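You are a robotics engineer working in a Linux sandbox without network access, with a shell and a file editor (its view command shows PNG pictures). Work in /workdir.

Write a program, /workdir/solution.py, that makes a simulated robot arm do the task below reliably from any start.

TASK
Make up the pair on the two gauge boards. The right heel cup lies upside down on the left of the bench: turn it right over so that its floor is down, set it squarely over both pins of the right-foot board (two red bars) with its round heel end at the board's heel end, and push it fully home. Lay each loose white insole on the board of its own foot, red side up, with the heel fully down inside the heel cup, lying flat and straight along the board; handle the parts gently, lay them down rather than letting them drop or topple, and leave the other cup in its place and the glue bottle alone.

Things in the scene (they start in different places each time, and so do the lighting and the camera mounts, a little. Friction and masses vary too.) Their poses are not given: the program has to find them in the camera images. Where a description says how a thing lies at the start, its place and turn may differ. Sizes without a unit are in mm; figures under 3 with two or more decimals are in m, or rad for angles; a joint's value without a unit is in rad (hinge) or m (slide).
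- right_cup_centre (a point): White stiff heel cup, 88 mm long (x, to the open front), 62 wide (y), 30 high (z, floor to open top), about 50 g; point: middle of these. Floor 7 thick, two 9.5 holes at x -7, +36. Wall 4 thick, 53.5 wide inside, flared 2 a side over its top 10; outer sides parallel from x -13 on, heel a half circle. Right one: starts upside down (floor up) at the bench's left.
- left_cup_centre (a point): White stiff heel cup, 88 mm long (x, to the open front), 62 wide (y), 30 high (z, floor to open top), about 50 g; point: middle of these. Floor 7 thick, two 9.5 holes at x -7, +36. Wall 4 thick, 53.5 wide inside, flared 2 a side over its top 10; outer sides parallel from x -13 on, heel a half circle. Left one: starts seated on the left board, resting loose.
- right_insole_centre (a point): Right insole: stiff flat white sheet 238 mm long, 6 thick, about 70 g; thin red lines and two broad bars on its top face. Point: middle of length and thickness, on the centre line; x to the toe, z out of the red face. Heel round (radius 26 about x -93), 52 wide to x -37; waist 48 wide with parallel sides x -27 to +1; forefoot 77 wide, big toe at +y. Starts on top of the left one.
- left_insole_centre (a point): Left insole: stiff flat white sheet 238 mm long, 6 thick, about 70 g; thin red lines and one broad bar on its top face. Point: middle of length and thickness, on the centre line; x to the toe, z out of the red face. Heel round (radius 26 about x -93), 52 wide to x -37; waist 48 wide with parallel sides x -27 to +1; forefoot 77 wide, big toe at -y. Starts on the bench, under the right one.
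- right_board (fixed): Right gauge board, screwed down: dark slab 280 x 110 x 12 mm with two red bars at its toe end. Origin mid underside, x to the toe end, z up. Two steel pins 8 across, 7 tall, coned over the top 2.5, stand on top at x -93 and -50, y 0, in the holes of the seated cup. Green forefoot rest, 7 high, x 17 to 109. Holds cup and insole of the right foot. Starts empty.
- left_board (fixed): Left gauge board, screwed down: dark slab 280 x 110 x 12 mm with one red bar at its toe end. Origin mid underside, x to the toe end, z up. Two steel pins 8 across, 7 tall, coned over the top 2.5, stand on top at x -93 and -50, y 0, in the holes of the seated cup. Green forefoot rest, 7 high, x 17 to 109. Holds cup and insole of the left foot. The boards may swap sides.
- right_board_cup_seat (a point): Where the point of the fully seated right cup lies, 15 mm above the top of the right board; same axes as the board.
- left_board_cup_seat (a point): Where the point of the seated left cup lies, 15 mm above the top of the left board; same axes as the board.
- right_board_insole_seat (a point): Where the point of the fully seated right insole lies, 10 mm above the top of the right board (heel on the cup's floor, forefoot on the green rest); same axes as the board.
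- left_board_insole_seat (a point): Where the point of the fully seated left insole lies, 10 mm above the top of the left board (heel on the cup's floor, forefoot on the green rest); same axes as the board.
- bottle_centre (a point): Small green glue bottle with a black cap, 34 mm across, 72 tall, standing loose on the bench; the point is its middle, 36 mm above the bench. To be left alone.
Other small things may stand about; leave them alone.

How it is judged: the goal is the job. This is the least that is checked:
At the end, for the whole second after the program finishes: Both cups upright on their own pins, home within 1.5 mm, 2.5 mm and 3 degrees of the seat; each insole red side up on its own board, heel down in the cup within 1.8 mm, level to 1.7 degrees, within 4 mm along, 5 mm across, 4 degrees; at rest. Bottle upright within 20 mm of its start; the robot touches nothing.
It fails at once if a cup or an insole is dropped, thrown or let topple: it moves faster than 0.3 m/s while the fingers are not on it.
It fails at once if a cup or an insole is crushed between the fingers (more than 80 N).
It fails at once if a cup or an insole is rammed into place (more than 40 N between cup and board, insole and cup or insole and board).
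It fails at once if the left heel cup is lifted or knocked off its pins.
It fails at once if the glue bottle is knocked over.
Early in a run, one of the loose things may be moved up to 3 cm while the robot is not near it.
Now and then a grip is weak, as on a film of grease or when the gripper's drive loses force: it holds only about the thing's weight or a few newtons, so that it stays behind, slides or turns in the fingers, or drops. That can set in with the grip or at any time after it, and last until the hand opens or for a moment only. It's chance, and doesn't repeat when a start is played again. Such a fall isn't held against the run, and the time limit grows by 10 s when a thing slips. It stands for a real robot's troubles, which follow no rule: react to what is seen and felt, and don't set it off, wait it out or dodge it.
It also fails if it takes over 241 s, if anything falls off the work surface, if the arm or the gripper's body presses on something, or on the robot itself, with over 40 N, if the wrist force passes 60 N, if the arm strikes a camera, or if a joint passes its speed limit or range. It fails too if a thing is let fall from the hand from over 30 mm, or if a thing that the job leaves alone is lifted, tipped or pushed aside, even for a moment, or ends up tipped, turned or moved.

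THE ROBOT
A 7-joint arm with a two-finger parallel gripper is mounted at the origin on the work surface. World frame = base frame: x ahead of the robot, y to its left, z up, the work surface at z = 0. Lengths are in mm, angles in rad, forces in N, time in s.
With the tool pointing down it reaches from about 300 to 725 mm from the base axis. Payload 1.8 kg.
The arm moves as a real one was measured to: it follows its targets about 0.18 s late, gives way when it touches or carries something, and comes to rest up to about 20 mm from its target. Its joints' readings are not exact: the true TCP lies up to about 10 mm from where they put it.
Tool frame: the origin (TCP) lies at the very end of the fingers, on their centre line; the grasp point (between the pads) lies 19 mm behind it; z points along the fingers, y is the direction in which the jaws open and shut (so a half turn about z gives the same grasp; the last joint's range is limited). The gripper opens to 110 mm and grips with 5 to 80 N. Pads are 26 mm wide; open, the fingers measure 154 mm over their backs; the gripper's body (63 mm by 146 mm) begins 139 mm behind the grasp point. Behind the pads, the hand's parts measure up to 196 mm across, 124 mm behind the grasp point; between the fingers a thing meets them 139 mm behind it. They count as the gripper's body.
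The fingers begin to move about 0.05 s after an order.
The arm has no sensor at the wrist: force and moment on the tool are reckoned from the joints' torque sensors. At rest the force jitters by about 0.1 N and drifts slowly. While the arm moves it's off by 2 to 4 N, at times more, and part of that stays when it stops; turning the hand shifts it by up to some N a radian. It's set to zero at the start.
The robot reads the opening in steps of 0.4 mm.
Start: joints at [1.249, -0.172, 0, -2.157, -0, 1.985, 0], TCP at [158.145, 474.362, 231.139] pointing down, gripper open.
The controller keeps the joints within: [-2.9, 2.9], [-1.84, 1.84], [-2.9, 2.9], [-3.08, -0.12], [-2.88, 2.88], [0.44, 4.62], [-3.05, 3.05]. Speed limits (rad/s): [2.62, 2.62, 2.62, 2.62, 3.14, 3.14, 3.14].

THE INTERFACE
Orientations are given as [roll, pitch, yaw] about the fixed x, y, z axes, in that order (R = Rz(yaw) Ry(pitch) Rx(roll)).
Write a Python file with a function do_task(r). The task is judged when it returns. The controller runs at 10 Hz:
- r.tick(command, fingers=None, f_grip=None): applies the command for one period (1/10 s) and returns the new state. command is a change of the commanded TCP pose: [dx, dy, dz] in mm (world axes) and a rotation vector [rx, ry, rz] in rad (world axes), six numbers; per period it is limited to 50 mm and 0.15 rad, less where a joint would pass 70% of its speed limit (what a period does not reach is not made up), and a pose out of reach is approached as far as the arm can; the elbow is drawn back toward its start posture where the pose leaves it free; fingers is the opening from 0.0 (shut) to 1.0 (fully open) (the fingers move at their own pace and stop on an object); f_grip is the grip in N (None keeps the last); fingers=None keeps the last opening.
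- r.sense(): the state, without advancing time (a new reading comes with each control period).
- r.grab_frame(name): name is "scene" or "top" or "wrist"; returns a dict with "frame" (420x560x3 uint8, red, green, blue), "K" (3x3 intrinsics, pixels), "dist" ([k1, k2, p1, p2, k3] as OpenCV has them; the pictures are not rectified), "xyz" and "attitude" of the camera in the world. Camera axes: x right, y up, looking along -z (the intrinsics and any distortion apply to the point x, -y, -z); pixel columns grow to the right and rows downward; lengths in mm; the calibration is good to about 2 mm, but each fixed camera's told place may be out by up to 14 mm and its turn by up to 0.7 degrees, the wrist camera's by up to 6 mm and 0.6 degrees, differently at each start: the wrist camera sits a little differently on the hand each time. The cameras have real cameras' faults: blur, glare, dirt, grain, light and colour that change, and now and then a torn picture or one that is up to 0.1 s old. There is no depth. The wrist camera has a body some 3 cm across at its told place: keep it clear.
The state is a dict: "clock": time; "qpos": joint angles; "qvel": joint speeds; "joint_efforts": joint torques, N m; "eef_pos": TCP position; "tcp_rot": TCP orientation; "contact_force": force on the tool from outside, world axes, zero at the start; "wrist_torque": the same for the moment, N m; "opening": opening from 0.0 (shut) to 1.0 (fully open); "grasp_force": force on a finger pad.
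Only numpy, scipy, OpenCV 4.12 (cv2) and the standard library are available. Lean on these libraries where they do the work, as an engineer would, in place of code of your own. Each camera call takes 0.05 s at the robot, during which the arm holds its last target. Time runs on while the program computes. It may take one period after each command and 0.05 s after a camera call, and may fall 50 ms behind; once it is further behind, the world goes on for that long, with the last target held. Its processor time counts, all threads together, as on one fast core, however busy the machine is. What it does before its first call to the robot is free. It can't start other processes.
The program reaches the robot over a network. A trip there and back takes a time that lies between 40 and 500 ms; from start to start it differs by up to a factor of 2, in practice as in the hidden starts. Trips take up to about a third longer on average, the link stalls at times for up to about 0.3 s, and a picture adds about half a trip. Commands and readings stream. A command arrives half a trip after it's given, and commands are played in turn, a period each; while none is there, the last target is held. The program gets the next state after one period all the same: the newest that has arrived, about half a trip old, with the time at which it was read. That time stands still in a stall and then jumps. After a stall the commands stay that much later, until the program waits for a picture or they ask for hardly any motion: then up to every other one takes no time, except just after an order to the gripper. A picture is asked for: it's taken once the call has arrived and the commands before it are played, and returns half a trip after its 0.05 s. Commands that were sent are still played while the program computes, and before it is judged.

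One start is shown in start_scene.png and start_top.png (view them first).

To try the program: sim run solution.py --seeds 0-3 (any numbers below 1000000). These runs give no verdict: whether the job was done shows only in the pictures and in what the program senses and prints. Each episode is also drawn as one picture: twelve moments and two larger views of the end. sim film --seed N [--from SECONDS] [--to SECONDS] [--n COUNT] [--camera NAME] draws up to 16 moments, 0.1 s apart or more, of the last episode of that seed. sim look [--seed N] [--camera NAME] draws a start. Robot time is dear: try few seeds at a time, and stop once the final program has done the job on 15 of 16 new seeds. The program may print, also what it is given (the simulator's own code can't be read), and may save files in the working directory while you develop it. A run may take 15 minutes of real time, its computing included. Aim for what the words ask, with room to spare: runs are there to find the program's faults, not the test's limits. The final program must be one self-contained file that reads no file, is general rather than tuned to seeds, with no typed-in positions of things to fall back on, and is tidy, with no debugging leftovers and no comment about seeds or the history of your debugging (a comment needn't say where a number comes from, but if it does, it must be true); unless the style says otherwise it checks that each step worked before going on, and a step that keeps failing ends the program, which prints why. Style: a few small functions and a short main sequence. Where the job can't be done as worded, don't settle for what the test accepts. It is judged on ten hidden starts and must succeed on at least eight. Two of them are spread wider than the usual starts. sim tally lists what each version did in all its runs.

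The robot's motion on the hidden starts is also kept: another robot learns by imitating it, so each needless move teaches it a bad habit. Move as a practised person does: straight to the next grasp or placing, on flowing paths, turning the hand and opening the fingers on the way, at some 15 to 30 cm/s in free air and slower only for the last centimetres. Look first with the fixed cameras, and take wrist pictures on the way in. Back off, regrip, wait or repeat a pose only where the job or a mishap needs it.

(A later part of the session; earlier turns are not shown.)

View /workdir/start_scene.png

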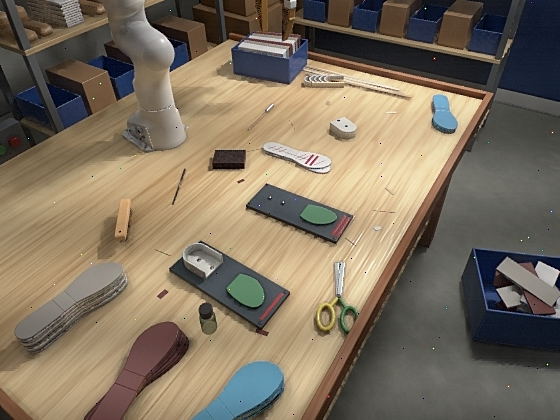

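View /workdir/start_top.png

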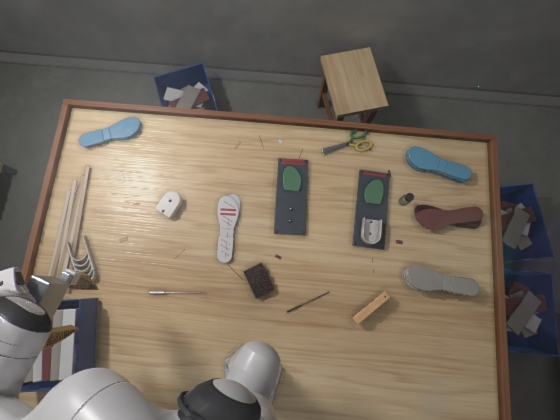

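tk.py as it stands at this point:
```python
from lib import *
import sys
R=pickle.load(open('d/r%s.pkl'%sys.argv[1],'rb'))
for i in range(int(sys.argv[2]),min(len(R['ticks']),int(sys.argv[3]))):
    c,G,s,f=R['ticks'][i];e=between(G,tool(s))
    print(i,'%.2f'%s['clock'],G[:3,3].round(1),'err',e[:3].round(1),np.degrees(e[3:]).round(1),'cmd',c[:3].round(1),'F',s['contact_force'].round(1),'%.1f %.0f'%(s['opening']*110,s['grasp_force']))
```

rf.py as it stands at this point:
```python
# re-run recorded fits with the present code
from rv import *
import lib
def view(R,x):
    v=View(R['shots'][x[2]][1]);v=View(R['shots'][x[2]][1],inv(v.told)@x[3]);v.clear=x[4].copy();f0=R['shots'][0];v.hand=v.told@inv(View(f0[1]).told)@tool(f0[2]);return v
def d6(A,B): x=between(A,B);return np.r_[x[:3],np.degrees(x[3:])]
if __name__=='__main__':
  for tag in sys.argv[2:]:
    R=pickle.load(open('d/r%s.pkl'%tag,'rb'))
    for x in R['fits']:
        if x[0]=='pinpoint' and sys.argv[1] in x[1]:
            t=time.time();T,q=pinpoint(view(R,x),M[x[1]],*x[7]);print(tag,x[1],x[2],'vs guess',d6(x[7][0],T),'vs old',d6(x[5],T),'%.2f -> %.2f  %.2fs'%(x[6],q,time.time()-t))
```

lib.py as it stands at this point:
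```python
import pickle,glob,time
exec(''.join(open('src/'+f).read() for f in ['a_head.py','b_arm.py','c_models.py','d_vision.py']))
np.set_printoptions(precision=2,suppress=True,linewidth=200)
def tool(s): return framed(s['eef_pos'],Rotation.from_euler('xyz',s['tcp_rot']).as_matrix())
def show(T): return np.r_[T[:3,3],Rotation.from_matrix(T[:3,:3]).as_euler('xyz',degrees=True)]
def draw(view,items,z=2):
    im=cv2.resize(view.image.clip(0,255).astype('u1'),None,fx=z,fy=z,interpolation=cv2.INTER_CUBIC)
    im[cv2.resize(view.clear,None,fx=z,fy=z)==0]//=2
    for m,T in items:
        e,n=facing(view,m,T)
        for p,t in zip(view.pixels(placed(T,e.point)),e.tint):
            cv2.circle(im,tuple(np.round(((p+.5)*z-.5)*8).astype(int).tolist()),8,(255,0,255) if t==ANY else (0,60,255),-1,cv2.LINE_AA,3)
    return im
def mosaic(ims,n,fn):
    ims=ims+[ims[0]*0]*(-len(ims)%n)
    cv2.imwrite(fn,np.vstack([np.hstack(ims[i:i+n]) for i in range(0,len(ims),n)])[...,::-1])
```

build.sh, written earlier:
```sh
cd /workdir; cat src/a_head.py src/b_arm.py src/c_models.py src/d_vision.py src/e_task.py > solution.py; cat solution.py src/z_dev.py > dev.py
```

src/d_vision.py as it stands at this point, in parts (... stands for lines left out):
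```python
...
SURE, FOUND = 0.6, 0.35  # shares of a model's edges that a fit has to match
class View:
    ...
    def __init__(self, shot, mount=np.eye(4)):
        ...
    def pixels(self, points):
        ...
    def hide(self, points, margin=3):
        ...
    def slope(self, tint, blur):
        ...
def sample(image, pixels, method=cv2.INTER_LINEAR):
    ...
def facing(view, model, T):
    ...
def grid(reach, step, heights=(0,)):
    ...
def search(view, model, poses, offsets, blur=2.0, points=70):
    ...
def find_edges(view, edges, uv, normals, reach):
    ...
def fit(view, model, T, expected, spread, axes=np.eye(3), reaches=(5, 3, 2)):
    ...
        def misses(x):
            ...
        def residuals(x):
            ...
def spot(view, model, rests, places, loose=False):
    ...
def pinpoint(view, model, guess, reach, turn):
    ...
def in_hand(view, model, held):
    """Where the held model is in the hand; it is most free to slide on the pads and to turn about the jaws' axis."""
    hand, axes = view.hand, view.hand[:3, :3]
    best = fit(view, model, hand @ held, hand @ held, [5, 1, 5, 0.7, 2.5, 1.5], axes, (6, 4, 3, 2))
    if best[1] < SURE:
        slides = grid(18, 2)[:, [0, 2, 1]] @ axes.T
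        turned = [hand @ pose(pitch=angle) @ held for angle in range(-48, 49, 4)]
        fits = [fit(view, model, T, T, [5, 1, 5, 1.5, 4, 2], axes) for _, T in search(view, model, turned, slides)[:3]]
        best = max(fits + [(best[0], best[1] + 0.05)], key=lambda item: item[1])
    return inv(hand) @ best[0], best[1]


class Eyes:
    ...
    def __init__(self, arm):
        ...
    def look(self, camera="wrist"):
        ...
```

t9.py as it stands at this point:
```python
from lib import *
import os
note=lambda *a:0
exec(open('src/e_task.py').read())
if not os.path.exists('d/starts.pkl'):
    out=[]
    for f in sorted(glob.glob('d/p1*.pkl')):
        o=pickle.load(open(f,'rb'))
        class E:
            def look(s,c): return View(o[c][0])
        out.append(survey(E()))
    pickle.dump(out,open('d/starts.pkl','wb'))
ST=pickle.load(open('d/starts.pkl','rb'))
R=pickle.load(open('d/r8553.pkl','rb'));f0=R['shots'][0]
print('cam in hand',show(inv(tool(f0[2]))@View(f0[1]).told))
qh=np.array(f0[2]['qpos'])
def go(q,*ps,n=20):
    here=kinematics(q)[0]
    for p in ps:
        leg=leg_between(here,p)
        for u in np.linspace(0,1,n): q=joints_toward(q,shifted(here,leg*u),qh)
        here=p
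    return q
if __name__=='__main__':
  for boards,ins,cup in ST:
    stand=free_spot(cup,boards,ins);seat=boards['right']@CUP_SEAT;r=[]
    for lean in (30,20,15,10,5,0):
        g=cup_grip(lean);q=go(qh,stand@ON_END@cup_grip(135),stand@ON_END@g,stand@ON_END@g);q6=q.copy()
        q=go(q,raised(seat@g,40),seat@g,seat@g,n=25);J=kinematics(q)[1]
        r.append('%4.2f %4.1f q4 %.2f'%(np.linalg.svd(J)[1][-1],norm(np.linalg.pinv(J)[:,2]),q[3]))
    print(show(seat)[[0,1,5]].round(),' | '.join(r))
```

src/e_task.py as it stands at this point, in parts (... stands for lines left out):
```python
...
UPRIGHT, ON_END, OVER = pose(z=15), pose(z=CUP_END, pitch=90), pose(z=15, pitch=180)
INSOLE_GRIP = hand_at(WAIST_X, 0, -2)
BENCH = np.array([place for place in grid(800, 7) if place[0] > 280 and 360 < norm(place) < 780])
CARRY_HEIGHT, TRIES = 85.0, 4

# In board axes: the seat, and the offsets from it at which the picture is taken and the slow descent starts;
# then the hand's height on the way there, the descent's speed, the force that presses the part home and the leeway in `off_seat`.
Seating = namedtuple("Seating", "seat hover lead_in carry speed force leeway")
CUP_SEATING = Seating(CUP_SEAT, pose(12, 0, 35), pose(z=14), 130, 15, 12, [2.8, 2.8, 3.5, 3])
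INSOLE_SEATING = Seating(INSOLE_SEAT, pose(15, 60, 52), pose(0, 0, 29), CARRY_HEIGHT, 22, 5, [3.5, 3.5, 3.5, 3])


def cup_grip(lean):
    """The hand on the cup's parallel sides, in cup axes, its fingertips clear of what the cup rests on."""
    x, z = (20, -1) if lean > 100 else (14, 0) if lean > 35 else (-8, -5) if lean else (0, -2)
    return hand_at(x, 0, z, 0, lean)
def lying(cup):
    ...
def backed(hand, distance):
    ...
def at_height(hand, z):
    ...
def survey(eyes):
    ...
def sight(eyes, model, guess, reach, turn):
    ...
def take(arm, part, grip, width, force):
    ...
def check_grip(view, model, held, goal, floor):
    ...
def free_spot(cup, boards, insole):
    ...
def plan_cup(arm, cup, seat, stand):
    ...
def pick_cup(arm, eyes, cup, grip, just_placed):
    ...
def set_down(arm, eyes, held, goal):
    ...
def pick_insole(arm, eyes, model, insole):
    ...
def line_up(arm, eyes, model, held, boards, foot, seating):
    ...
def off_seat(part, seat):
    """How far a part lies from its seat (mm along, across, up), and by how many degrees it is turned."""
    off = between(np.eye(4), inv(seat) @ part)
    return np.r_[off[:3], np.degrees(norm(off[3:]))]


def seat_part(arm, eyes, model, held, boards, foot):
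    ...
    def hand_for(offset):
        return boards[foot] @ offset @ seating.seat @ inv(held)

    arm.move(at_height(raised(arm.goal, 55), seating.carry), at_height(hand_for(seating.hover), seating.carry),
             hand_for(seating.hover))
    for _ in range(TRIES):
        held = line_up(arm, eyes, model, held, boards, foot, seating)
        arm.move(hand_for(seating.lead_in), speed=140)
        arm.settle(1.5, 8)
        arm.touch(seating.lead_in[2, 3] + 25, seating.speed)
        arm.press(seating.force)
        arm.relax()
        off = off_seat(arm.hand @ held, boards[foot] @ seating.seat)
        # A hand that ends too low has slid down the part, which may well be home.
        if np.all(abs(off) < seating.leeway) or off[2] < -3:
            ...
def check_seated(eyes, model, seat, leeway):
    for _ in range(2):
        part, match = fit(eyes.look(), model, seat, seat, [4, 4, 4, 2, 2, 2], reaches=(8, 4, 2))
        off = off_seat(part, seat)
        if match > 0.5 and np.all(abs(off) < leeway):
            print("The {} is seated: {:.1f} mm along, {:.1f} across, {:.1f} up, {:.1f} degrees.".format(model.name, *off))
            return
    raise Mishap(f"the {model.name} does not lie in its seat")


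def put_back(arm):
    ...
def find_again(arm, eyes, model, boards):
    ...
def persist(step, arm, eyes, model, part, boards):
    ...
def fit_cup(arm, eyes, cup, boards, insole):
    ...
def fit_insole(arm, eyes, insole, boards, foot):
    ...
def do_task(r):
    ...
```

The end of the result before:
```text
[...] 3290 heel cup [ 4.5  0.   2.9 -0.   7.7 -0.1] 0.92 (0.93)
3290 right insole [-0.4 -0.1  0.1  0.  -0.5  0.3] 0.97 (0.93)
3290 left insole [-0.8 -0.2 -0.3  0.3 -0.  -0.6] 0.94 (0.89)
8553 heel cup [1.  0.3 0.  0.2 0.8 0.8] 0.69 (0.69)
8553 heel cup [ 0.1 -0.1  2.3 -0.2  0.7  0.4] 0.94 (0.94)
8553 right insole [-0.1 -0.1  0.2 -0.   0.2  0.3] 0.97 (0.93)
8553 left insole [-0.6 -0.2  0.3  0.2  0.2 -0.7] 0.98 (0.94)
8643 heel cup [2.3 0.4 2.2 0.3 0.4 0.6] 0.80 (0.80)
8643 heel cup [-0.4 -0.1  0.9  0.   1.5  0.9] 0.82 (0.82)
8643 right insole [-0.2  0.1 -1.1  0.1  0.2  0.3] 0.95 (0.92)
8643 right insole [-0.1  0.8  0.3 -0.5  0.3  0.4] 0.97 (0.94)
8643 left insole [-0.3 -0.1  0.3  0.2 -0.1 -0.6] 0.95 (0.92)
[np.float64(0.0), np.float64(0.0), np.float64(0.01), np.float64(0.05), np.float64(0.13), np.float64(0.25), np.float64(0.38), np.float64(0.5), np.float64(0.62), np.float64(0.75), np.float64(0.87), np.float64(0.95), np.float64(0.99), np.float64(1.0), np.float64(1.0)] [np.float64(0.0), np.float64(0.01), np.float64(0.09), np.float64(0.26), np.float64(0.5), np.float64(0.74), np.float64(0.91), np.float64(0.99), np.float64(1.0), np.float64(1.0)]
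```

```bash
cd /workdir && cat > ed.py <<'E'
def edit(fn,*pairs):
    s=open(fn).read()
    for a,b in pairs:
        assert a in s,a
        s=s.replace(a,b)
    open(fn,'w').write(s)
E
python3 - <<'E'
from ed import *
edit('src/d_vision.py',("[5, 1, 5, 0.7, 2.5, 1.5]","[5, 1, 5, 1.2, 2.5, 1.5]"))
edit('src/e_task.py',("[2.8, 2.8, 3.5, 3]","[2.8, 2.8, 4.2, 3]"),("[3.5, 3.5, 3.5, 3]","[3.5, 3.5, 3, 3]"),
("(mm along, across, up), and by","(mm along, across, above), and by"),
("return np.r_[off[:3], np.degrees(norm(off[3:]))]","return np.r_[abs(off[:2]), off[2], np.degrees(norm(off[3:]))]"),
("np.all(abs(off) < seating.leeway) or off[2] < -3","np.all(off < seating.leeway) or off[2] < -4"),("np.all(abs(off) < leeway)","np.all(off < leeway)"))
E
sh build.sh; sim run dev.py --seeds 10-13 2>&1 | cut -c1-170
```

```text
seed 10: ran (66.81 s, 1.81 s of it while the program computed)
  peaks (forces smoothed over 0.04 s; joint_speed as a share of its limit): {'wrist_N': 10.48, 'joint_speed': 0.48}
  printed:
      5.9 #38 pinpoint heel cup [465.64 321.79  18.57 179.85   0.35  91.24] 0.93
      7.6 #54 settle 2.5 n=3 [ 0.33  1.21 -0.22 -0.24 -0.01  0.15]
      8.3 #61 grip 59.57 30.0 [ 1.75  1.28  1.7   0.06 -0.07 -0.03] [1.15 0.28 0.78]
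     12.2 #96 in_hand heel cup [3.21 0.23 1.91 0.29 0.47 0.85] 0.72
     14.0 #113 touch [427.19 373.37  26.86] [0.34 0.04 9.95] [ 1.31 -0.01  4.05]
     17.9 #149 pinpoint heel cup [ 429.59  357.41   43.06  -78.57   89.34 -128.54] 0.8
     20.2 #172 settle 2.5 n=10 [ 0.49 -1.07  0.96  0.01  0.03  0.04]
    The grip feels weak; taking hold again.
     22.3 #193 grip 58.17 30.0 [-0.14 -0.45 -0.05  0.02  0.08  0.05] [0.71 0.68 1.78]
     27.4 #240 in_hand heel cup [ 0.27 -0.15  1.78 -0.45 -0.12  0.32] 0.91
     27.4 #240 pinpoint right board [ 475.2  -314.64    3.21   -0.62   -0.09    3.48] 0.96
     29.0 #255 settle 1.5 n=7 [ 0.18  1.03 -0.84  0.12  0.08  0.05]
     30.4 #269 touch [ 380.28 -320.62   29.67] [ 0.65 -0.39  8.85] [-0.12  1.19  3.04]
     31.4 #279 pressed [0.43 0.18 1.27 0.48] [ 1.19  1.01 11.71]
     32.3 #284 check [ 0.47 -0.16  1.16 -0.22  0.34  0.52] 0.95
    The heel cup is seated: 0.5 mm along, 0.2 across, 1.2 up, 0.7 degrees.
     35.9 #316 pinpoint right insole [605.25  89.05  12.35   0.11  -0.51  -7.23] 0.95
     38.6 #342 touch [592.6   89.71   3.41] [ 0.23 -0.97  9.17] [-1.41  0.15  4.2 ]
     39.8 #354 settle 0.9 n=3 [ 0.1   0.8  -0.18  0.08 -0.12 -0.08]
     40.5 #361 grip 44.15 18.1 [-0.27  1.33 -0.23  0.25 -0.04  0.02] [0.61 0.91 0.53]
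     43.8 #391 in_hand right insole [-0.23 -0.16 -0.55  0.24 -0.51  0.26] 0.98
     43.8 #391 pinpoint right board [ 476.36 -312.35    4.94   -0.77   -0.66    3.57] 0.84
     45.8 #410 settle 1.5 n=8 [ 2.3  -0.15  1.17 -0.04 -0.24  0.1 ]
     47.5 #427 touch [ 457.43 -312.94   22.47] [0.37 0.2  6.99] [-0.8   1.19  4.39]
     48.3 #435 pressed [ 0.51  0.08 -1.44  0.18] [-0.49  1.92  6.19]
     49.0 #439 check [ 0.59  0.04 -1.11  0.25  0.53 -0.07] 0.9
    The right insole is seated: 0.6 mm along, 0.0 across, -1.1 up, 0.6 degrees.
     52.5 #470 pinpoint left insole [591.73  93.51   6.48   0.18  -0.77  -7.78] 0.98
     54.5 #489 touch [578.17  95.45   3.63] [-0.71  0.18  4.83] [-1.11  1.32  3.02]
    The grip feels weak; taking hold again.
     56.7 #511 grip 44.15 18.02 [ 0.78 -2.02  0.59  0.   -0.07 -0.13] [0.96 0.54 1.02]
     59.2 #533 in_hand left insole [-1.64 -0.18  0.37  0.29 -0.3  -0.47] 0.97
     59.2 #533 pinpoint left board [ 524.63 -123.64    6.09   -0.27   -0.51   -6.15] 0.9
     60.6 #546 settle 1.5 n=2 [-0.01  0.37 -1.15  0.04  0.07  0.03]
     62.4 #564 touch [ 506.67 -121.84   22.75] [ 0.37 -0.31  8.1 ] [-0.49  1.14  4.24]
     63.2 #572 pressed [ 1.23  0.12 -2.52  0.29] [-0.81  0.84  5.45]
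     63.8 #575 check [ 1.3  -0.26 -2.11  0.44 -0.25  0.06] 0.89
    The left insole is seated: 1.3 mm along, 0.1 across, -2.1 up, 0.5 degrees.
    Both cups and insoles are in place.
    max force 12
    rec 6537
seed 11: ran (68.06 s, 2.12 s of it while the program computed)
  peaks (forces smoothed over 0.04 s; joint_speed as a share of its limit): {'wrist_N': 11.1, 'joint_speed': 0.47}
  printed:
      0.6 #0 spot right insole [642.29 157.76   9.34   0.09   0.19  12.61] 0.53
      0.6 #0 spot heel cup [452.77 273.17  15.33 179.82   0.02 140.49] 0.46
      5.6 #32 pinpoint heel cup [ 478.5   270.43   16.65 -179.63    1.02  136.81] 0.91
      7.6 #51 settle 2.5 n=6 [ 1.2   1.62  1.07  0.05 -0.02  0.07]
      8.2 #57 grip 59.57 30.01 [ 0.1   0.24  0.53 -0.01  0.05  0.01] [ 1.47 -0.37  0.62]
     11.6 #89 in_hand heel cup [-0.36  0.12  0.54  0.07  0.36  0.34] 0.64
     13.3 #106 touch [381.5  396.7   30.58] [ 0.61  0.32 11.15] [-3.03  3.4   1.84]
     17.3 #143 pinpoint heel cup [ 384.22  381.96   42.45  -67.04   89.22 -112.36] 0.8
     19.5 #164 settle 2.5 n=7 [1.18 0.7  1.82 0.18 0.08 0.08]
     20.2 #171 grip 59.22 30.0 [-0.23 -0.65  0.48 -0.02  0.11  0.04] [ 2.63 -1.58 -0.34]
     25.2 #218 in_hand heel cup [-0.31 -0.06  2.66 -0.63 -1.36  0.36] 0.86
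     25.2 #218 pinpoint right board [ 502.43 -389.58    4.21   -0.9    -0.71   -6.51] 0.93
     26.9 #234 settle 1.5 n=8 [ 0.63 -0.42  1.64 -0.05 -0.08  0.06]
     28.1 #246 touch [ 407.09 -378.38   31.07] [ 0.62 -0.21  7.32] [-2.68  1.28  2.83]
     29.1 #256 pressed [0.83 0.39 1.96 0.11] [-1.98  0.65 12.12]
     29.9 #260 check [0.26 0.11 1.94 0.27 0.56 0.  ] 0.95
    The heel cup is seated: 0.3 mm along, 0.1 across, 1.9 up, 0.6 degrees.
     33.6 #295 pinpoint right insole [668.78 154.89  13.64   0.13  -0.79  10.85] 0.97
     36.1 #319 touch [656.55 152.82   4.85] [0.51 0.37 6.39] [-2.15 -0.38  4.75]
     38.4 #342 settle 0.9 n=14 [ 0.83  0.29 -0.17  0.03 -0.05 -0.  ]
    The grip feels weak; taking hold again.
     40.5 #363 grip 43.8 18.12 [ 0.76  0.23 -0.24  0.05 -0.03 -0.01] [-1.87  1.3   0.61]
     44.6 #400 in_hand right insole [-0.74 -0.24 -0.16 -0.09 -0.3  -0.18] 0.98
     44.6 #400 pinpoint right board [ 503.22 -386.85    5.91   -0.29   -1.03   -6.36] 0.82
     46.4 #417 settle 1.5 n=6 [ 0.36 -0.57 -1.11 -0.02  0.09 -0.01]
     48.2 #435 touch [ 485.79 -385.22   23.83] [ 0.71 -0.44  9.24] [-1.56  1.4   4.29]
     49.0 #443 pressed [ 0.62  0.6  -1.54  0.21] [-2.06  1.77  7.38]
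     49.6 #446 check [ 0.66 -0.83 -1.05 -0.46  0.54  0.04] 0.89
    The right insole is seated: 0.7 mm along, 0.7 across, -1.1 up, 0.7 degrees.
     53.2 #480 pinpoint left insole [680.53 156.67   8.11   0.18  -0.79  15.05] 0.98
     55.7 #504 touch [668.9  154.89   4.49] [ 0.9   1.58 11.56] [-1.71  0.4   4.31]
     56.7 #514 grip 44.15 18.48 [ 1.32 -2.27  0.7  -0.1  -0.21 -0.01] [-0.85 -0.74  2.14]
     59.9 #541 in_hand left insole [-1.13 -0.16  0.46  0.14 -0.65 -0.62] 0.97
     59.9 #541 pinpoint left board [537.41  15.68   4.92  -0.62  -0.83  -7.94] 0.85
     61.9 #560 settle 1.5 n=8 [-1.28  1.59 -1.29  0.    0.15  0.17]
     63.6 #577 touch [521.18  18.62  23.35] [0.74 0.1  7.77] [-2.17  1.56  4.4 ]
     64.4 #585 pressed [ 1.37  0.74 -0.77  0.35] [-2.48  0.93  5.77]
     65.2 #589 check [ 1.54  0.47 -0.61  1.03 -0.23  0.17] 0.89
    The left insole is seated: 1.5 mm along, 0.7 across, -0.6 up, 1.1 degrees.
    Both cups and insoles are in place.
    max force 13
    rec 1207
seed 12: ran (62.49 s, 1.75 s of it while the program computed)
  peaks (forces smoothed over 0.04 s; joint_speed as a share of its limit): {'wrist_N': 10.45, 'joint_speed': 0.45}
  printed:
      5.2 #32 pinpoint heel cup [ 556.11  260.25   17.06 -179.57    0.77  128.28] 0.85
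      7.3 #52 settle 2.5 n=7 [1.29 1.01 0.83 0.09 0.01 0.06]
      8.0 #59 grip 59.57 30.0 [ 0.07 -0.03  0.11 -0.03  0.03  0.05] [0.5  0.97 1.54]
     11.5 #91 in_hand heel cup [ 0.17  0.32 -0.09  0.48  0.32  0.25] 0.74
     12.8 #104 touch [444.93 377.51  29.6 ] [-0.18 -0.16  4.76] [-1.92  2.29  3.03]
     16.9 #143 pinpoint heel cup [439.19 369.83  40.59 160.97  89.69 110.56] 0.53
     19.1 #164 settle 2.5 n=7 [ 1.21 -0.08  1.69  0.24  0.03  0.07]
     19.8 #171 grip 59.57 30.05 [-0.03 -0.64  0.29  0.03  0.06  0.05] [0.71 2.28 1.53]
     24.1 #211 in_hand heel cup [-1.08  0.19 -6.14  0.24  0.89  1.56] 0.87
     24.1 #211 pinpoint right board [ 535.   -117.27    4.21   -0.07   -0.62   -6.73] 0.91
     25.5 #224 settle 1.5 n=5 [ 0.01 -0.09 -1.14  0.02  0.1  -0.  ]
     27.5 #244 touch [ 446.96 -106.99   16.63] [ 4.88 -0.64 12.13] [-0.91  2.54  4.63]
     28.5 #254 pressed [ 4.66  0.72 -5.34  0.8 ] [-0.61  0.74 11.04]
     29.0 #257 check [-0.3   0.57  1.12  0.26 -0.1   1.21] 0.99
    The heel cup is seated: 0.4 mm along, 0.5 across, 1.1 up, 1.2 degrees.
     31.8 #281 pinpoint right insole [558.91  66.24  11.95   0.17  -0.55  -6.59] 0.97
     34.3 #305 touch [545.74  67.84   3.41] [-0.27  0.11  6.58] [-2.14  1.47  3.94]
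     35.7 #319 settle 0.9 n=5 [ 0.51  0.32  0.41  0.16 -0.17 -0.11]
    The grip feels weak; taking hold again.
     37.7 #339 grip 44.15 17.99 [ 0.05 -0.42 -0.14  0.08 -0.08 -0.07] [-0.18  0.73  0.98]
     40.2 #360 in_hand right insole [ 0.89 -0.06 -0.35  0.11 -0.5  -0.25] 0.94
     40.2 #360 pinpoint right board [ 533.67 -116.52    3.44    0.09   -1.02   -6.9 ] 0.88
     42.2 #379 settle 1.5 n=8 [ 1.22  0.01  1.53 -0.04 -0.24 -0.01]
     43.9 #396 touch [ 514.03 -114.38   22.86] [ 0.49 -0.21  8.24] [-2.09  1.56  5.85]
     44.7 #404 pressed [ 0.43  0.23 -0.21  0.2 ] [-1.87  2.03  6.49]
     45.3 #407 check [ 0.46 -0.34  0.12  0.22  0.46  0.03] 0.86
    The right insole is seated: 0.5 mm along, 0.3 across, 0.1 up, 0.5 degrees.
     47.6 #427 pinpoint left insole [543.31  59.23   6.18   0.06  -0.83   5.07] 0.96
     49.8 #448 touch [530.15  57.97   3.29] [-0.25 -0.11  6.3 ] [-2.21  1.87  4.52]
     50.7 #457 grip 44.15 17.97 [ 0.48 -0.71  0.33  0.01 -0.12  0.04] [-1.9   1.54  2.21]
     54.1 #487 in_hand left insole [-0.48  0.02  0.38  0.69 -0.86 -0.06] 0.97
     54.1 #487 pinpoint left board [ 446.76 -367.63    4.3    -0.9    -0.58   -5.99] 0.91
     56.2 #507 settle 1.5 n=8 [ 1.9  -0.41  1.27 -0.05 -0.2   0.08]
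     57.9 #524 touch [ 428.28 -365.45   22.87] [ 0.54 -0.59  7.97] [-1.68  1.    4.95]
     58.7 #532 pressed [ 0.34  0.12 -0.6   0.12] [-1.85  1.49  6.58]
     59.4 #536 check [ 0.48 -0.29 -0.28  0.83  0.14 -0.04] 0.84
    The left insole is seated: 0.5 mm along, 0.2 across, -0.3 up, 0.8 degrees.
    Both cups and insoles are in place.
    max force 11
    rec 0914
seed 13: ran (64.04 s, 1.82 s of it while the program computed)
  peaks (forces smoothed over 0.04 s; joint_speed as a share of its limit): {'wrist_N': 12.38, 'joint_speed': 0.46}
  printed:
      5.3 #31 pinpoint heel cup [ 391.73  436.9    19.15 -179.71    0.88  132.87] 0.79
      7.3 #50 settle 2.5 n=6 [-0.6   1.81  1.09  0.21  0.11  0.04]
      8.0 #57 grip 59.57 30.0 [-0.78  0.37  1.52  0.11  0.1  -0.07] [ 5.96  0.62 -0.11]
     11.5 #89 in_hand heel cup [1.62 0.38 3.05 0.19 0.34 0.36] 0.81
     12.9 #103 touch [338.12 480.08  29.21] [ 0.34 -0.23  6.39] [1.45 2.76 1.87]
     17.2 #142 pinpoint heel cup [ 337.09  470.74   39.63 -154.26   89.34  169.95] 0.53
     19.7 #166 settle 2.5 n=10 [1.48 0.29 1.64 0.26 0.04 0.01]
     20.5 #174 grip 59.57 30.0 [-0.39 -0.65 -0.02 -0.05 -0.01  0.03] [ 6.88  0.28 -0.97]
     24.9 #214 in_hand heel cup [-1.6   0.03 -7.93  0.18  1.11  1.14] 0.86
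     24.9 #214 pinpoint right board [571.34 -11.79   4.86   0.38  -0.99  -8.18] 0.94
     26.8 #231 settle 1.5 n=8 [ 1.62  0.52  2.77  0.04 -0.33 -0.09]
     28.1 #244 touch [479.85   0.62  20.35] [ 0.4  -0.42  6.7 ] [-0.27  2.65  4.98]
     29.1 #254 pressed [0.06 0.45 0.76 0.26] [-0.52  1.96 13.41]
     29.8 #258 check [-0.05 -0.33  1.34  0.36  0.16  0.06] 0.98
    The heel cup is seated: 0.0 mm along, 0.3 across, 1.3 up, 0.4 degrees.
     32.3 #280 pinpoint right insole [455.36 205.84  11.41   0.03  -0.54  12.6 ] 0.94
     34.9 #304 touch [442.33 202.9    3.25] [-0.36 -0.11  5.47] [0.42 2.21 5.71]
     37.7 #333 settle 0.9 n=20 [ 0.43  0.2   1.13  0.04 -0.11 -0.  ]
     38.5 #341 grip 45.55 19.01 [-0.05 -1.07 -0.85 -0.01  0.11 -0.12] [2.06 1.19 1.91]
     41.2 #364 in_hand right insole [ 1.54 -0.28 -1.73  0.19  0.21 -0.86] 0.98
     41.2 #364 pinpoint right board [570.19 -12.76   3.77   0.54  -1.42  -8.5 ] 0.82
     43.3 #383 settle 1.5 n=8 [-1.89  1.32 -0.34 -0.05  0.13  0.1 ]
     45.0 #400 touch [549.83  -9.78  22.59] [0.76 0.37 8.3 ] [1.61 2.13 4.41]
     45.8 #408 pressed [ 0.3   0.24 -0.22  0.21] [2.49 1.95 5.25]
     46.4 #411 check [ 0.39  0.22 -0.15  0.18  0.52 -0.16] 0.91
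    The right insole is seated: 0.3 mm along, 0.3 across, -0.2 up, 0.6 degrees.
     49.2 #436 pinpoint left insole [444.1  202.28   5.66   0.27  -0.93   6.29] 0.96
     51.4 #457 touch [430.38 200.5    3.31] [-0.83 -0.37  6.86] [0.03 1.82 5.52]
     52.3 #466 grip 45.55 18.32 [ 1.02 -1.72  0.19 -0.06 -0.05 -0.14] [1.54 2.14 1.99]
     55.9 #498 in_hand left insole [-1.3  -0.17  0.5   0.51 -0.02 -0.54] 0.98
     55.9 #498 pinpoint left board [ 597.64 -256.22    4.67   -0.69   -1.29   -4.75] 0.9
     57.6 #514 settle 1.5 n=5 [ 0.58  0.44 -1.22  0.07 -0.03  0.04]
     59.3 #531 touch [ 578.64 -254.48   23.57] [ 0.56 -0.39  8.21] [2.26 2.59 3.83]
     60.1 #539 pressed [ 0.    0.01 -0.42  0.08] [1.91 2.28 6.79]
     60.7 #542 check [ 0.15 -0.1  -0.15  0.4   0.53 -0.01] 0.85
    The left insole is seated: 0.2 mm along, 0.1 across, -0.2 up, 0.7 degrees.
    Both cups and insoles are in place.
    max force 14
    rec 5339
seed 10 drawn, picture: /workdir/pics/film_37_10.png
seed 11 drawn, picture: /workdir/pics/film_37_11.png
seed 12 drawn, picture: /workdir/pics/film_37_12.png
seed 13 drawn, picture: /workdir/pics/film_37_13.png
4 run
```

```bash
cd /workdir && python3 tk.py 0914 226 256; cat > t12.py <<'E'
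from rf import *
ims=[]
for tag in sys.argv[1:]:
    R=pickle.load(open('d/r%s.pkl'%tag,'rb'))
    x=[x for x in R['fits'] if x[0]=='pinpoint' and 'cup' in x[1]][1]
    h=[x for x in R['fits'] if x[0]=='in_hand' and 'cup' in x[1]][1]
    k=[i for i in range(R['shots'][x[2]][3],R['shots'][h[2]][3]) if R['ticks'][i][2]['grasp_force']>20][0]
    v=view(R,x);c=v.pixels(x[5][:3,3]).astype(int)*3
    truth=tool(R['ticks'][k][2])@inv(view(R,h).hand)@h[5]
    t=time.time();T,m=pinpoint(v,CUP,*x[7]);t=time.time()-t
    print(tag,'guess',(inv(truth)@x[7][0])[:3,3],'old',(inv(truth)@x[5])[:3,3],'%.2f'%x[6],'new',(inv(truth)@T)[:3,3],'%.2f %.2fs'%(m,t))
    ims.append(draw(v,[(CUP,T)],3)[c[1]-230:c[1]+230,c[0]-230:c[0]+230])
mosaic(ims,4,'d/a.png')
E
python3 t12.py 0473 1639 3879 5564 6537 1207 0914 5339
```

View /workdir/d/a.png

```text
226 25.74 [ 442.1 -106.4   31.5] err [ 1.6 -0.4  5.1] [-0.  -0.2  0. ] cmd [-0.2 -0.  -1.8] F [-2.1  2.2  0.1] 59.6 30
227 25.87 [ 442.1 -106.4   30. ] err [0.4 0.  5.2] [ 0.  -0.1  0. ] cmd [-0.2 -0.  -1.8] F [-1.7  2.8 -0.1] 59.6 30
228 25.95 [ 442.1 -106.4   28.5] err [-0.1  0.2  5. ] [ 0. -0.  0.] cmd [ 2.1 -0.5 -1.1] F [-1.6  2.5  0.2] 59.6 30
229 26.06 [ 442.1 -106.4   27. ] err [-0.3  0.3  4.2] [0. 0. 0.] cmd [ 2.4 -0.6 -1. ] F [-1.   2.3  0.4] 59.6 30
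230 26.17 [ 442.1 -106.4   25.5] err [-0.5  0.4  3.3] [0.  0.1 0. ] cmd [ 0.4 -0.2 -1.4] F [-0.   1.3  0.6] 59.6 30
231 26.27 [ 442.1 -106.4   24. ] err [-0.7  0.4  2.9] [ 0.   0.1 -0. ] cmd [ 0.3 -0.2 -1.4] F [-0.2 -0.   0.7] 61.3 5
232 26.37 [ 442.1 -106.4   22.5] err [-0.5  0.2  3. ] [ 0.   0.1 -0. ] cmd [ 0.2 -0.1 -1.5] F [-0.7  0.6  1.3] 61.3 4
233 26.47 [ 442.1 -106.4   21. ] err [-0.1  0.1  3.5] [ 0. -0. -0.] cmd [ 0.1 -0.1 -1.5] F [-0.6  0.6  1.1] 61.3 4
234 26.57 [ 442.1 -106.4   19.5] err [0.2 0.1 4.1] [-0.  -0.1 -0. ] cmd [ 0.1 -0.1 -1.5] F [-0.7  1.   1.1] 61.3 4
235 26.67 [ 442.1 -106.4   18. ] err [0.4 0.1 4.5] [-0.  -0.1 -0. ] cmd [ 0.  -0.1 -1.5] F [-1.1  1.   1.4] 61.3 4
236 26.74 [ 442.1 -106.4   16.5] err [0.6 0.1 5. ] [-0.  -0.1 -0. ] cmd [-0.  -0.1 -1.5] F [-0.9  1.2  1.3] 61.3 4
237 26.88 [ 442.1 -106.4   15. ] err [0.6 0.1 4.6] [-0.  -0.1 -0. ] cmd [-0.1 -0.1 -1.5] F [-1.5  1.6  1.4] 61.3 4
238 26.97 [ 442.1 -106.4   13.5] err [0.7 0.1 4.8] [-0.  -0.2 -0. ] cmd [-0.1 -0.1 -1.5] F [-1.3  1.7  1.6] 61.3 4
239 27.07 [ 442.1 -106.4   12. ] err [ 1.5 -0.1  5.6] [-0.  -0.3 -0. ] cmd [-0.1 -0.1 -1.5] F [-1.7  2.2  2.5] 61.3 4
240 27.17 [ 442.1 -106.4   10.5] err [ 2.4 -0.4  6.9] [-0.1 -0.4 -0. ] cmd [-0.3 -0.  -1.5] F [-1.1  2.8  2.9] 61.3 4
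241 27.27 [ 442.1 -106.4    9. ] err [ 3.2 -0.5  8.1] [-0.1 -0.5 -0. ] cmd [-0.4 -0.  -1.5] F [-0.8  2.7  3.5] 61.3 4
242 27.38 [ 442.1 -106.4    7.5] err [ 4.  -0.5  9.4] [-0.1 -0.6 -0. ] cmd [-0.5 -0.  -1.5] F [-0.8  2.7  3.8] 61.7 4
243 27.48 [ 442.1 -106.4    6. ] err [ 4.9 -0.6 10.6] [-0.1 -0.8 -0. ] cmd [-0.5  0.  -1.6] F [-0.9  2.5  4.6] 61.7 5
244 27.56 [ 442.1 -106.4   16.6] err [ 5.5 -0.7 -0.2] [-0.1 -0.9 -0. ] cmd [-10.1   3.2   3.6] F [-1.2  2.5  5.3] 61.7 5
245 27.67 [ 442.1 -106.4   16.4] err [ 6.3 -0.8 -0.2] [-0.2 -1.  -0. ] cmd [-6.6  1.9 -6. ] F [-1.6  2.5  6.6] 61.7 5
246 27.77 [ 442.1 -106.4   16.2] err [ 6.6 -0.9 -0.1] [-0.2 -1.  -0. ] cmd [-5.5  1.5 -5.2] F [-1.8  2.2  6.9] 61.7 4
247 27.85 [ 442.1 -106.4   16.1] err [ 6.6 -0.8  0. ] [-0.3 -1.   0.2] cmd [-0.7  0.4  0.3] F [-1.1  2.4  6.7] 61.7 4
248 27.95 [ 442.1 -106.4   16.1] err [ 6.  -0.6 -0.4] [-0.3 -0.8  0.4] cmd [-0.5  0.2  0.3] F [-1.1  1.6  8. ] 61.7 5
249 28.07 [ 442.1 -106.4   15.7] err [ 5.2 -0.2 -0.5] [-0.3 -0.7  0.4] cmd [-0.4  0.1 -0.1] F [-0.6  0.5 10.3] 62.0 5
250 28.17 [ 442.1 -106.4   15.2] err [ 5.1 -0.  -0.1] [-0.3 -0.7  0.4] cmd [-0.3  0.1 -0.3] F [-0.8  0.6 10.7] 62.0 5
251 28.27 [ 442.1 -106.4   15.2] err [ 5.  0. -0.] [-0.3 -0.6  0.4] cmd [-0.2  0.   0.1] F [-0.8  0.7 10.8] 62.0 5
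252 28.37 [ 447.1 -106.3   15.1] err [-0.  0. -0.] [ 0.  0. -0.] cmd [19.2 -3.1 18. ] F [-0.7  0.8 11. ] 62.0 5
253 28.47 [ 447.1 -106.3   15.1] err [-0.  0. -0.] [ 0.  0. -0.] cmd [-0.1  0.   0.1] F [-0.6  0.7 11. ] 62.0 6
254 28.56 [ 447.1 -106.3   15.1] err [ 0.1 -0.   0.2] [-0. -0. -0.] cmd [-0.1  0.   0. ] F [-0.8  0.9  9.7] 62.0 5
255 28.66 [ 447.1 -106.3   15.1] err [ 1.2 -0.2  1.8] [-0.  -0.2 -0. ] cmd [-0.1  0.   0. ] F [-0.1  1.1  4.8] 62.0 2
0473 guess [-7.32  8.36 -4.75] old [-0.55  0.31  3.35] 0.88 new [-0.55  0.31  3.35] 0.88 0.07s
1639 guess [ -8.74   6.04 -10.14] old [-2.12 -1.94  1.21] 0.78 new [-2.12 -1.94  1.21] 0.78 0.06s
3879 guess [ -7.48   6.28 -10.43] old [ 0.31 -1.14  4.22] 0.82 new [ 0.31 -1.14  4.22] 0.82 0.07s
5564 guess [-8.86  4.44 -9.85] old [-1.38 -4.43  1.22] 0.75 new [-1.38 -4.43  1.22] 0.75 0.07s
6537 guess [-7.93  8.6  -6.77] old [-1.94  0.25  2.63] 0.80 new [-1.94  0.25  2.63] 0.80 0.06s
1207 guess [-9.43  8.95 -7.37] old [-1.81  0.55  2.67] 0.80 new [-1.81  0.55  2.68] 0.80 0.07s
0914 guess [-8.28  9.58 -5.54] old [ 1.13  0.61 -5.32] 0.53 new [ 1.13  0.61 -5.32] 0.53 0.08s
5339 guess [-8.58  8.36 -5.6 ] old [ 1.8   0.79 -6.35] 0.53 new [ 1.8   0.79 -6.35] 0.53 0.08s
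```

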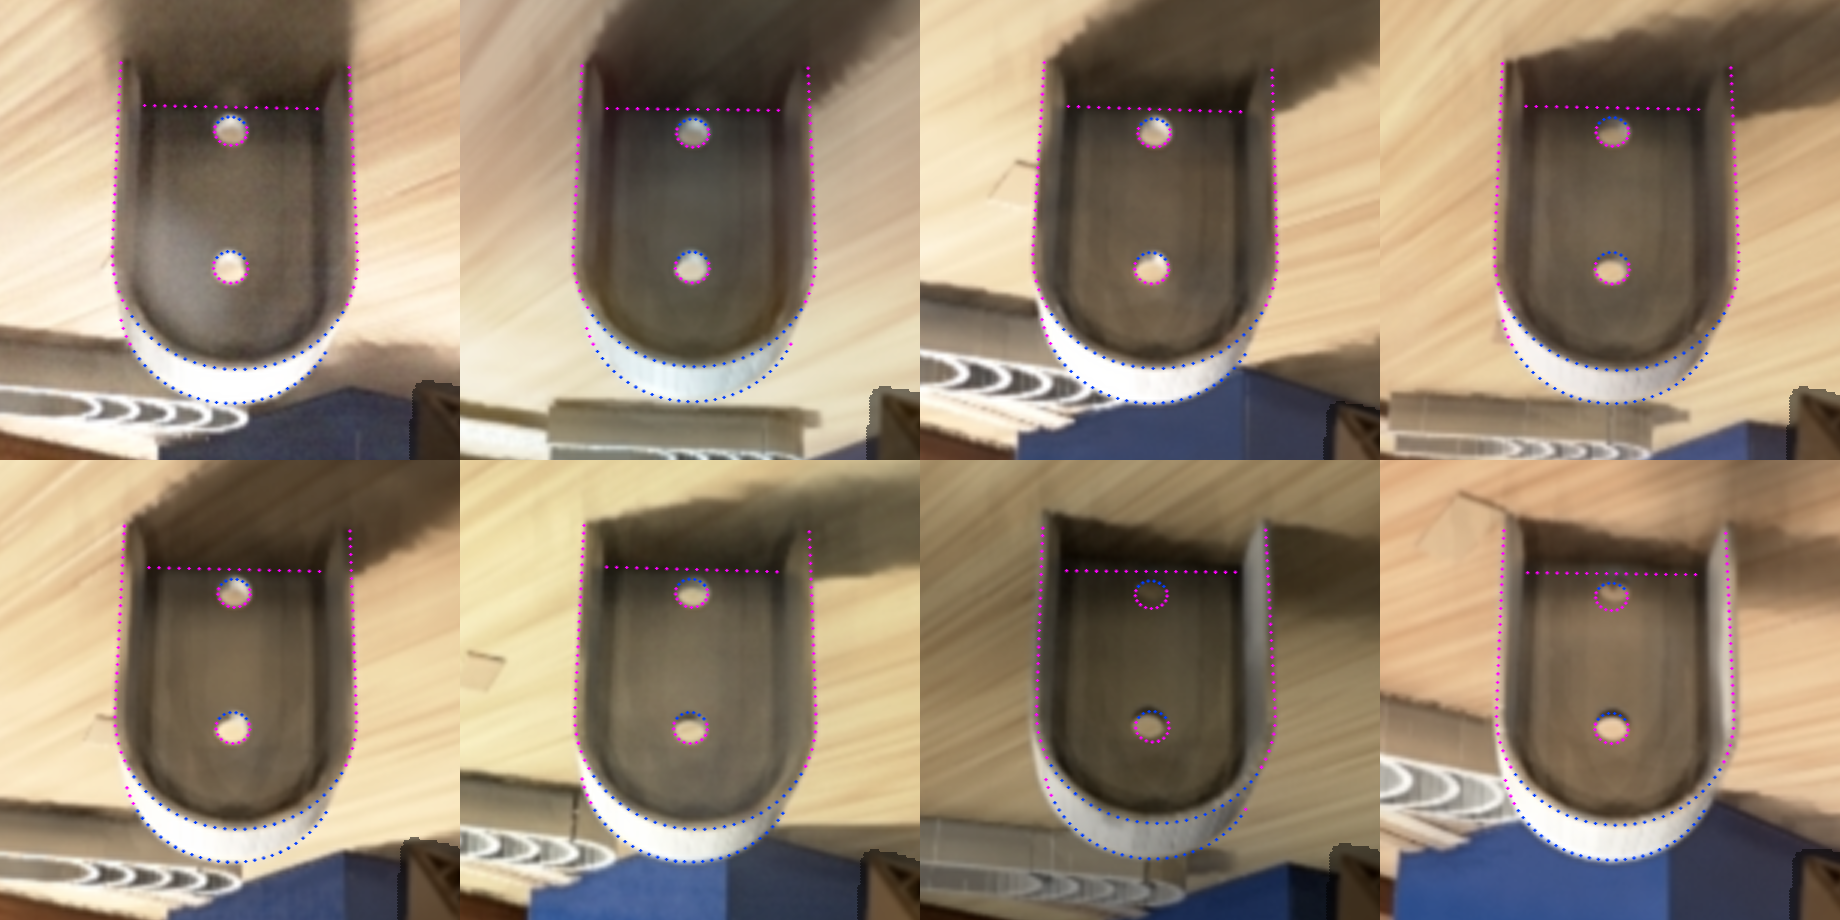

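```bash
cd /workdir && cat > t13.py <<'E'
from rf import *
import lib
def wall(r): return [(CUP_END,r)]+arc(-13,r,90,270)+[(CUP_END,-r)]
base=cup_edges()
rim=trace(wall(28.75)[::-1],pose(z=15),ANY,spacing=3.5);crease=trace(wall(26.75)[::-1],pose(z=5),ANY,spacing=3.5)
Ds=[]
for tag in '0473 1639 3879 5564 6537 1207 0914 5339 3290 8553 8643 5109'.split():
    R=pickle.load(open('d/r%s.pkl'%tag,'rb'))
    x=[x for x in R['fits'] if x[0]=='pinpoint' and 'cup' in x[1]][1]
    h=[x for x in R['fits'] if x[0]=='in_hand' and 'cup' in x[1]][1]
    k=[i for i in range(R['shots'][x[2]][3],R['shots'][h[2]][3]) if R['ticks'][i][2]['grasp_force']>20][0]
    Ds.append((tag,view(R,x),x,tool(R['ticks'][k][2])@inv(view(R,h).hand)@h[5],view(R,h),h))
for name,e in (('base',base),('crease',joined(base,crease)),('rim',joined(base,rim)),('both',joined(base,rim,crease))):
    lib.CUP=C=Model('heel cup',e,in_cup);print(name);o=[]
    for tag,v,x,truth,vh,h in Ds:
        T,m=pinpoint(v,C,*x[7]);H,mh=in_hand(vh,C,h[7][0]);o.append(np.r_[(inv(truth)@T)[2,3],m,d6(inv(vh.hand)@h[5],H)[[0,2,3,4]],mh])
    print(np.array(o).T)
E
python3 t13.py
```

```text
base
[[ 3.35  1.21  4.22  1.22  2.63  2.68 -5.32 -6.35  4.22  1.55  0.62  1.6 ]
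 [ 0.88  0.78  0.82  0.75  0.8   0.8   0.53  0.53  0.82  0.78  0.62  0.82]
 [ 0.   -0.74 -0.07 -0.42 -0.    0.    0.    0.    1.32 -0.17 -0.11 -0.22]
 [-0.01  2.27  0.22  1.19  0.   -0.   -0.   -0.   -2.67  0.42  0.23  0.48]
 [-0.01 -1.03 -0.2   0.22 -0.01 -0.    0.   -0.    0.16  0.04 -0.02  0.08]
 [-0.01  0.98  0.04  0.84  0.01 -0.    0.   -0.01 -3.23  0.23  0.19  0.31]
 [ 0.96  0.95  0.94  0.8   0.91  0.86  0.87  0.86  0.92  0.94  0.82  0.87]]
crease
[[ 3.09  0.67  3.99  0.38  2.37  1.64 -8.65 -5.67  3.48  1.03  0.76  1.67]
 [ 0.79  0.7   0.74  0.65  0.71  0.68  0.54  0.58  0.74  0.72  0.59  0.73]
 [ 0.1  -0.82 -0.1  -0.54 -0.   -0.07 -0.01 -0.03 -3.61 -0.26 -0.21 -0.31]
 [-0.2   2.52  0.32  1.55  0.01  0.16  0.03  0.05  6.59  0.68  0.54  0.72]
 [-0.   -1.08 -0.2   0.27  0.01  0.03  0.01  0.01  0.09  0.05  0.04  0.08]
 [-0.44  1.12  0.09  1.   -0.01  0.14  0.03  0.09 13.75  0.32  0.27  0.38]
 [ 0.7   0.73  0.65  0.64  0.66  0.68  0.63  0.66  0.78  0.82  0.77  0.71]]
rim
[[ 3.18  0.38  4.49  0.47  2.46  3.92  3.82  5.42  3.68  1.97  2.67  1.63]
 [ 0.73  0.69  0.68  0.66  0.71  0.65  0.53  0.55  0.67  0.68  0.54  0.69]
 [-0.14 -0.5   0.02 -0.57  0.03  0.05  0.02  0.02  1.22 -0.14  0.   -0.19]
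 [ 0.25  1.45 -0.06  1.66 -0.1  -0.12 -0.1  -0.08 -2.57  0.34  0.1   0.4 ]
 [-0.05 -0.48 -0.3  -0.02 -0.   -0.02 -0.04 -0.04  0.08  0.02  0.07  0.07]
 [ 0.64  0.79 -0.05  0.94 -0.02 -0.09  0.01  0.04 -2.89  0.22 -0.04  0.33]
 [ 0.91  0.84  0.85  0.73  0.83  0.77  0.79  0.76  0.86  0.88  0.78  0.82]]
both
[[ 3.32  0.05  4.57  0.18  2.36  2.63  5.08 -5.59  3.6   0.92  1.35  1.56]
 [ 0.68  0.65  0.64  0.6   0.66  0.61  0.54  0.58  0.64  0.64  0.55  0.64]
 [-0.88 -0.59 -0.01 -0.63  0.03 -0.02  0.01 -0.   -3.62 -0.22 -0.12 -0.28]
 [ 1.82  1.7   0.03  1.85 -0.1   0.04 -0.06 -0.03  6.63  0.57  0.42  0.61]
 [ 0.11 -0.57 -0.28  0.06 -0.   -0.   -0.02 -0.02 -0.06  0.02  0.11  0.06]
 [ 3.56  0.93  0.01  1.05 -0.03  0.05  0.04  0.05 13.81  0.3   0.09  0.4 ]
 [ 0.72  0.7   0.65  0.61  0.65  0.65  0.62  0.63  0.77  0.77  0.75  0.7 ]]
```

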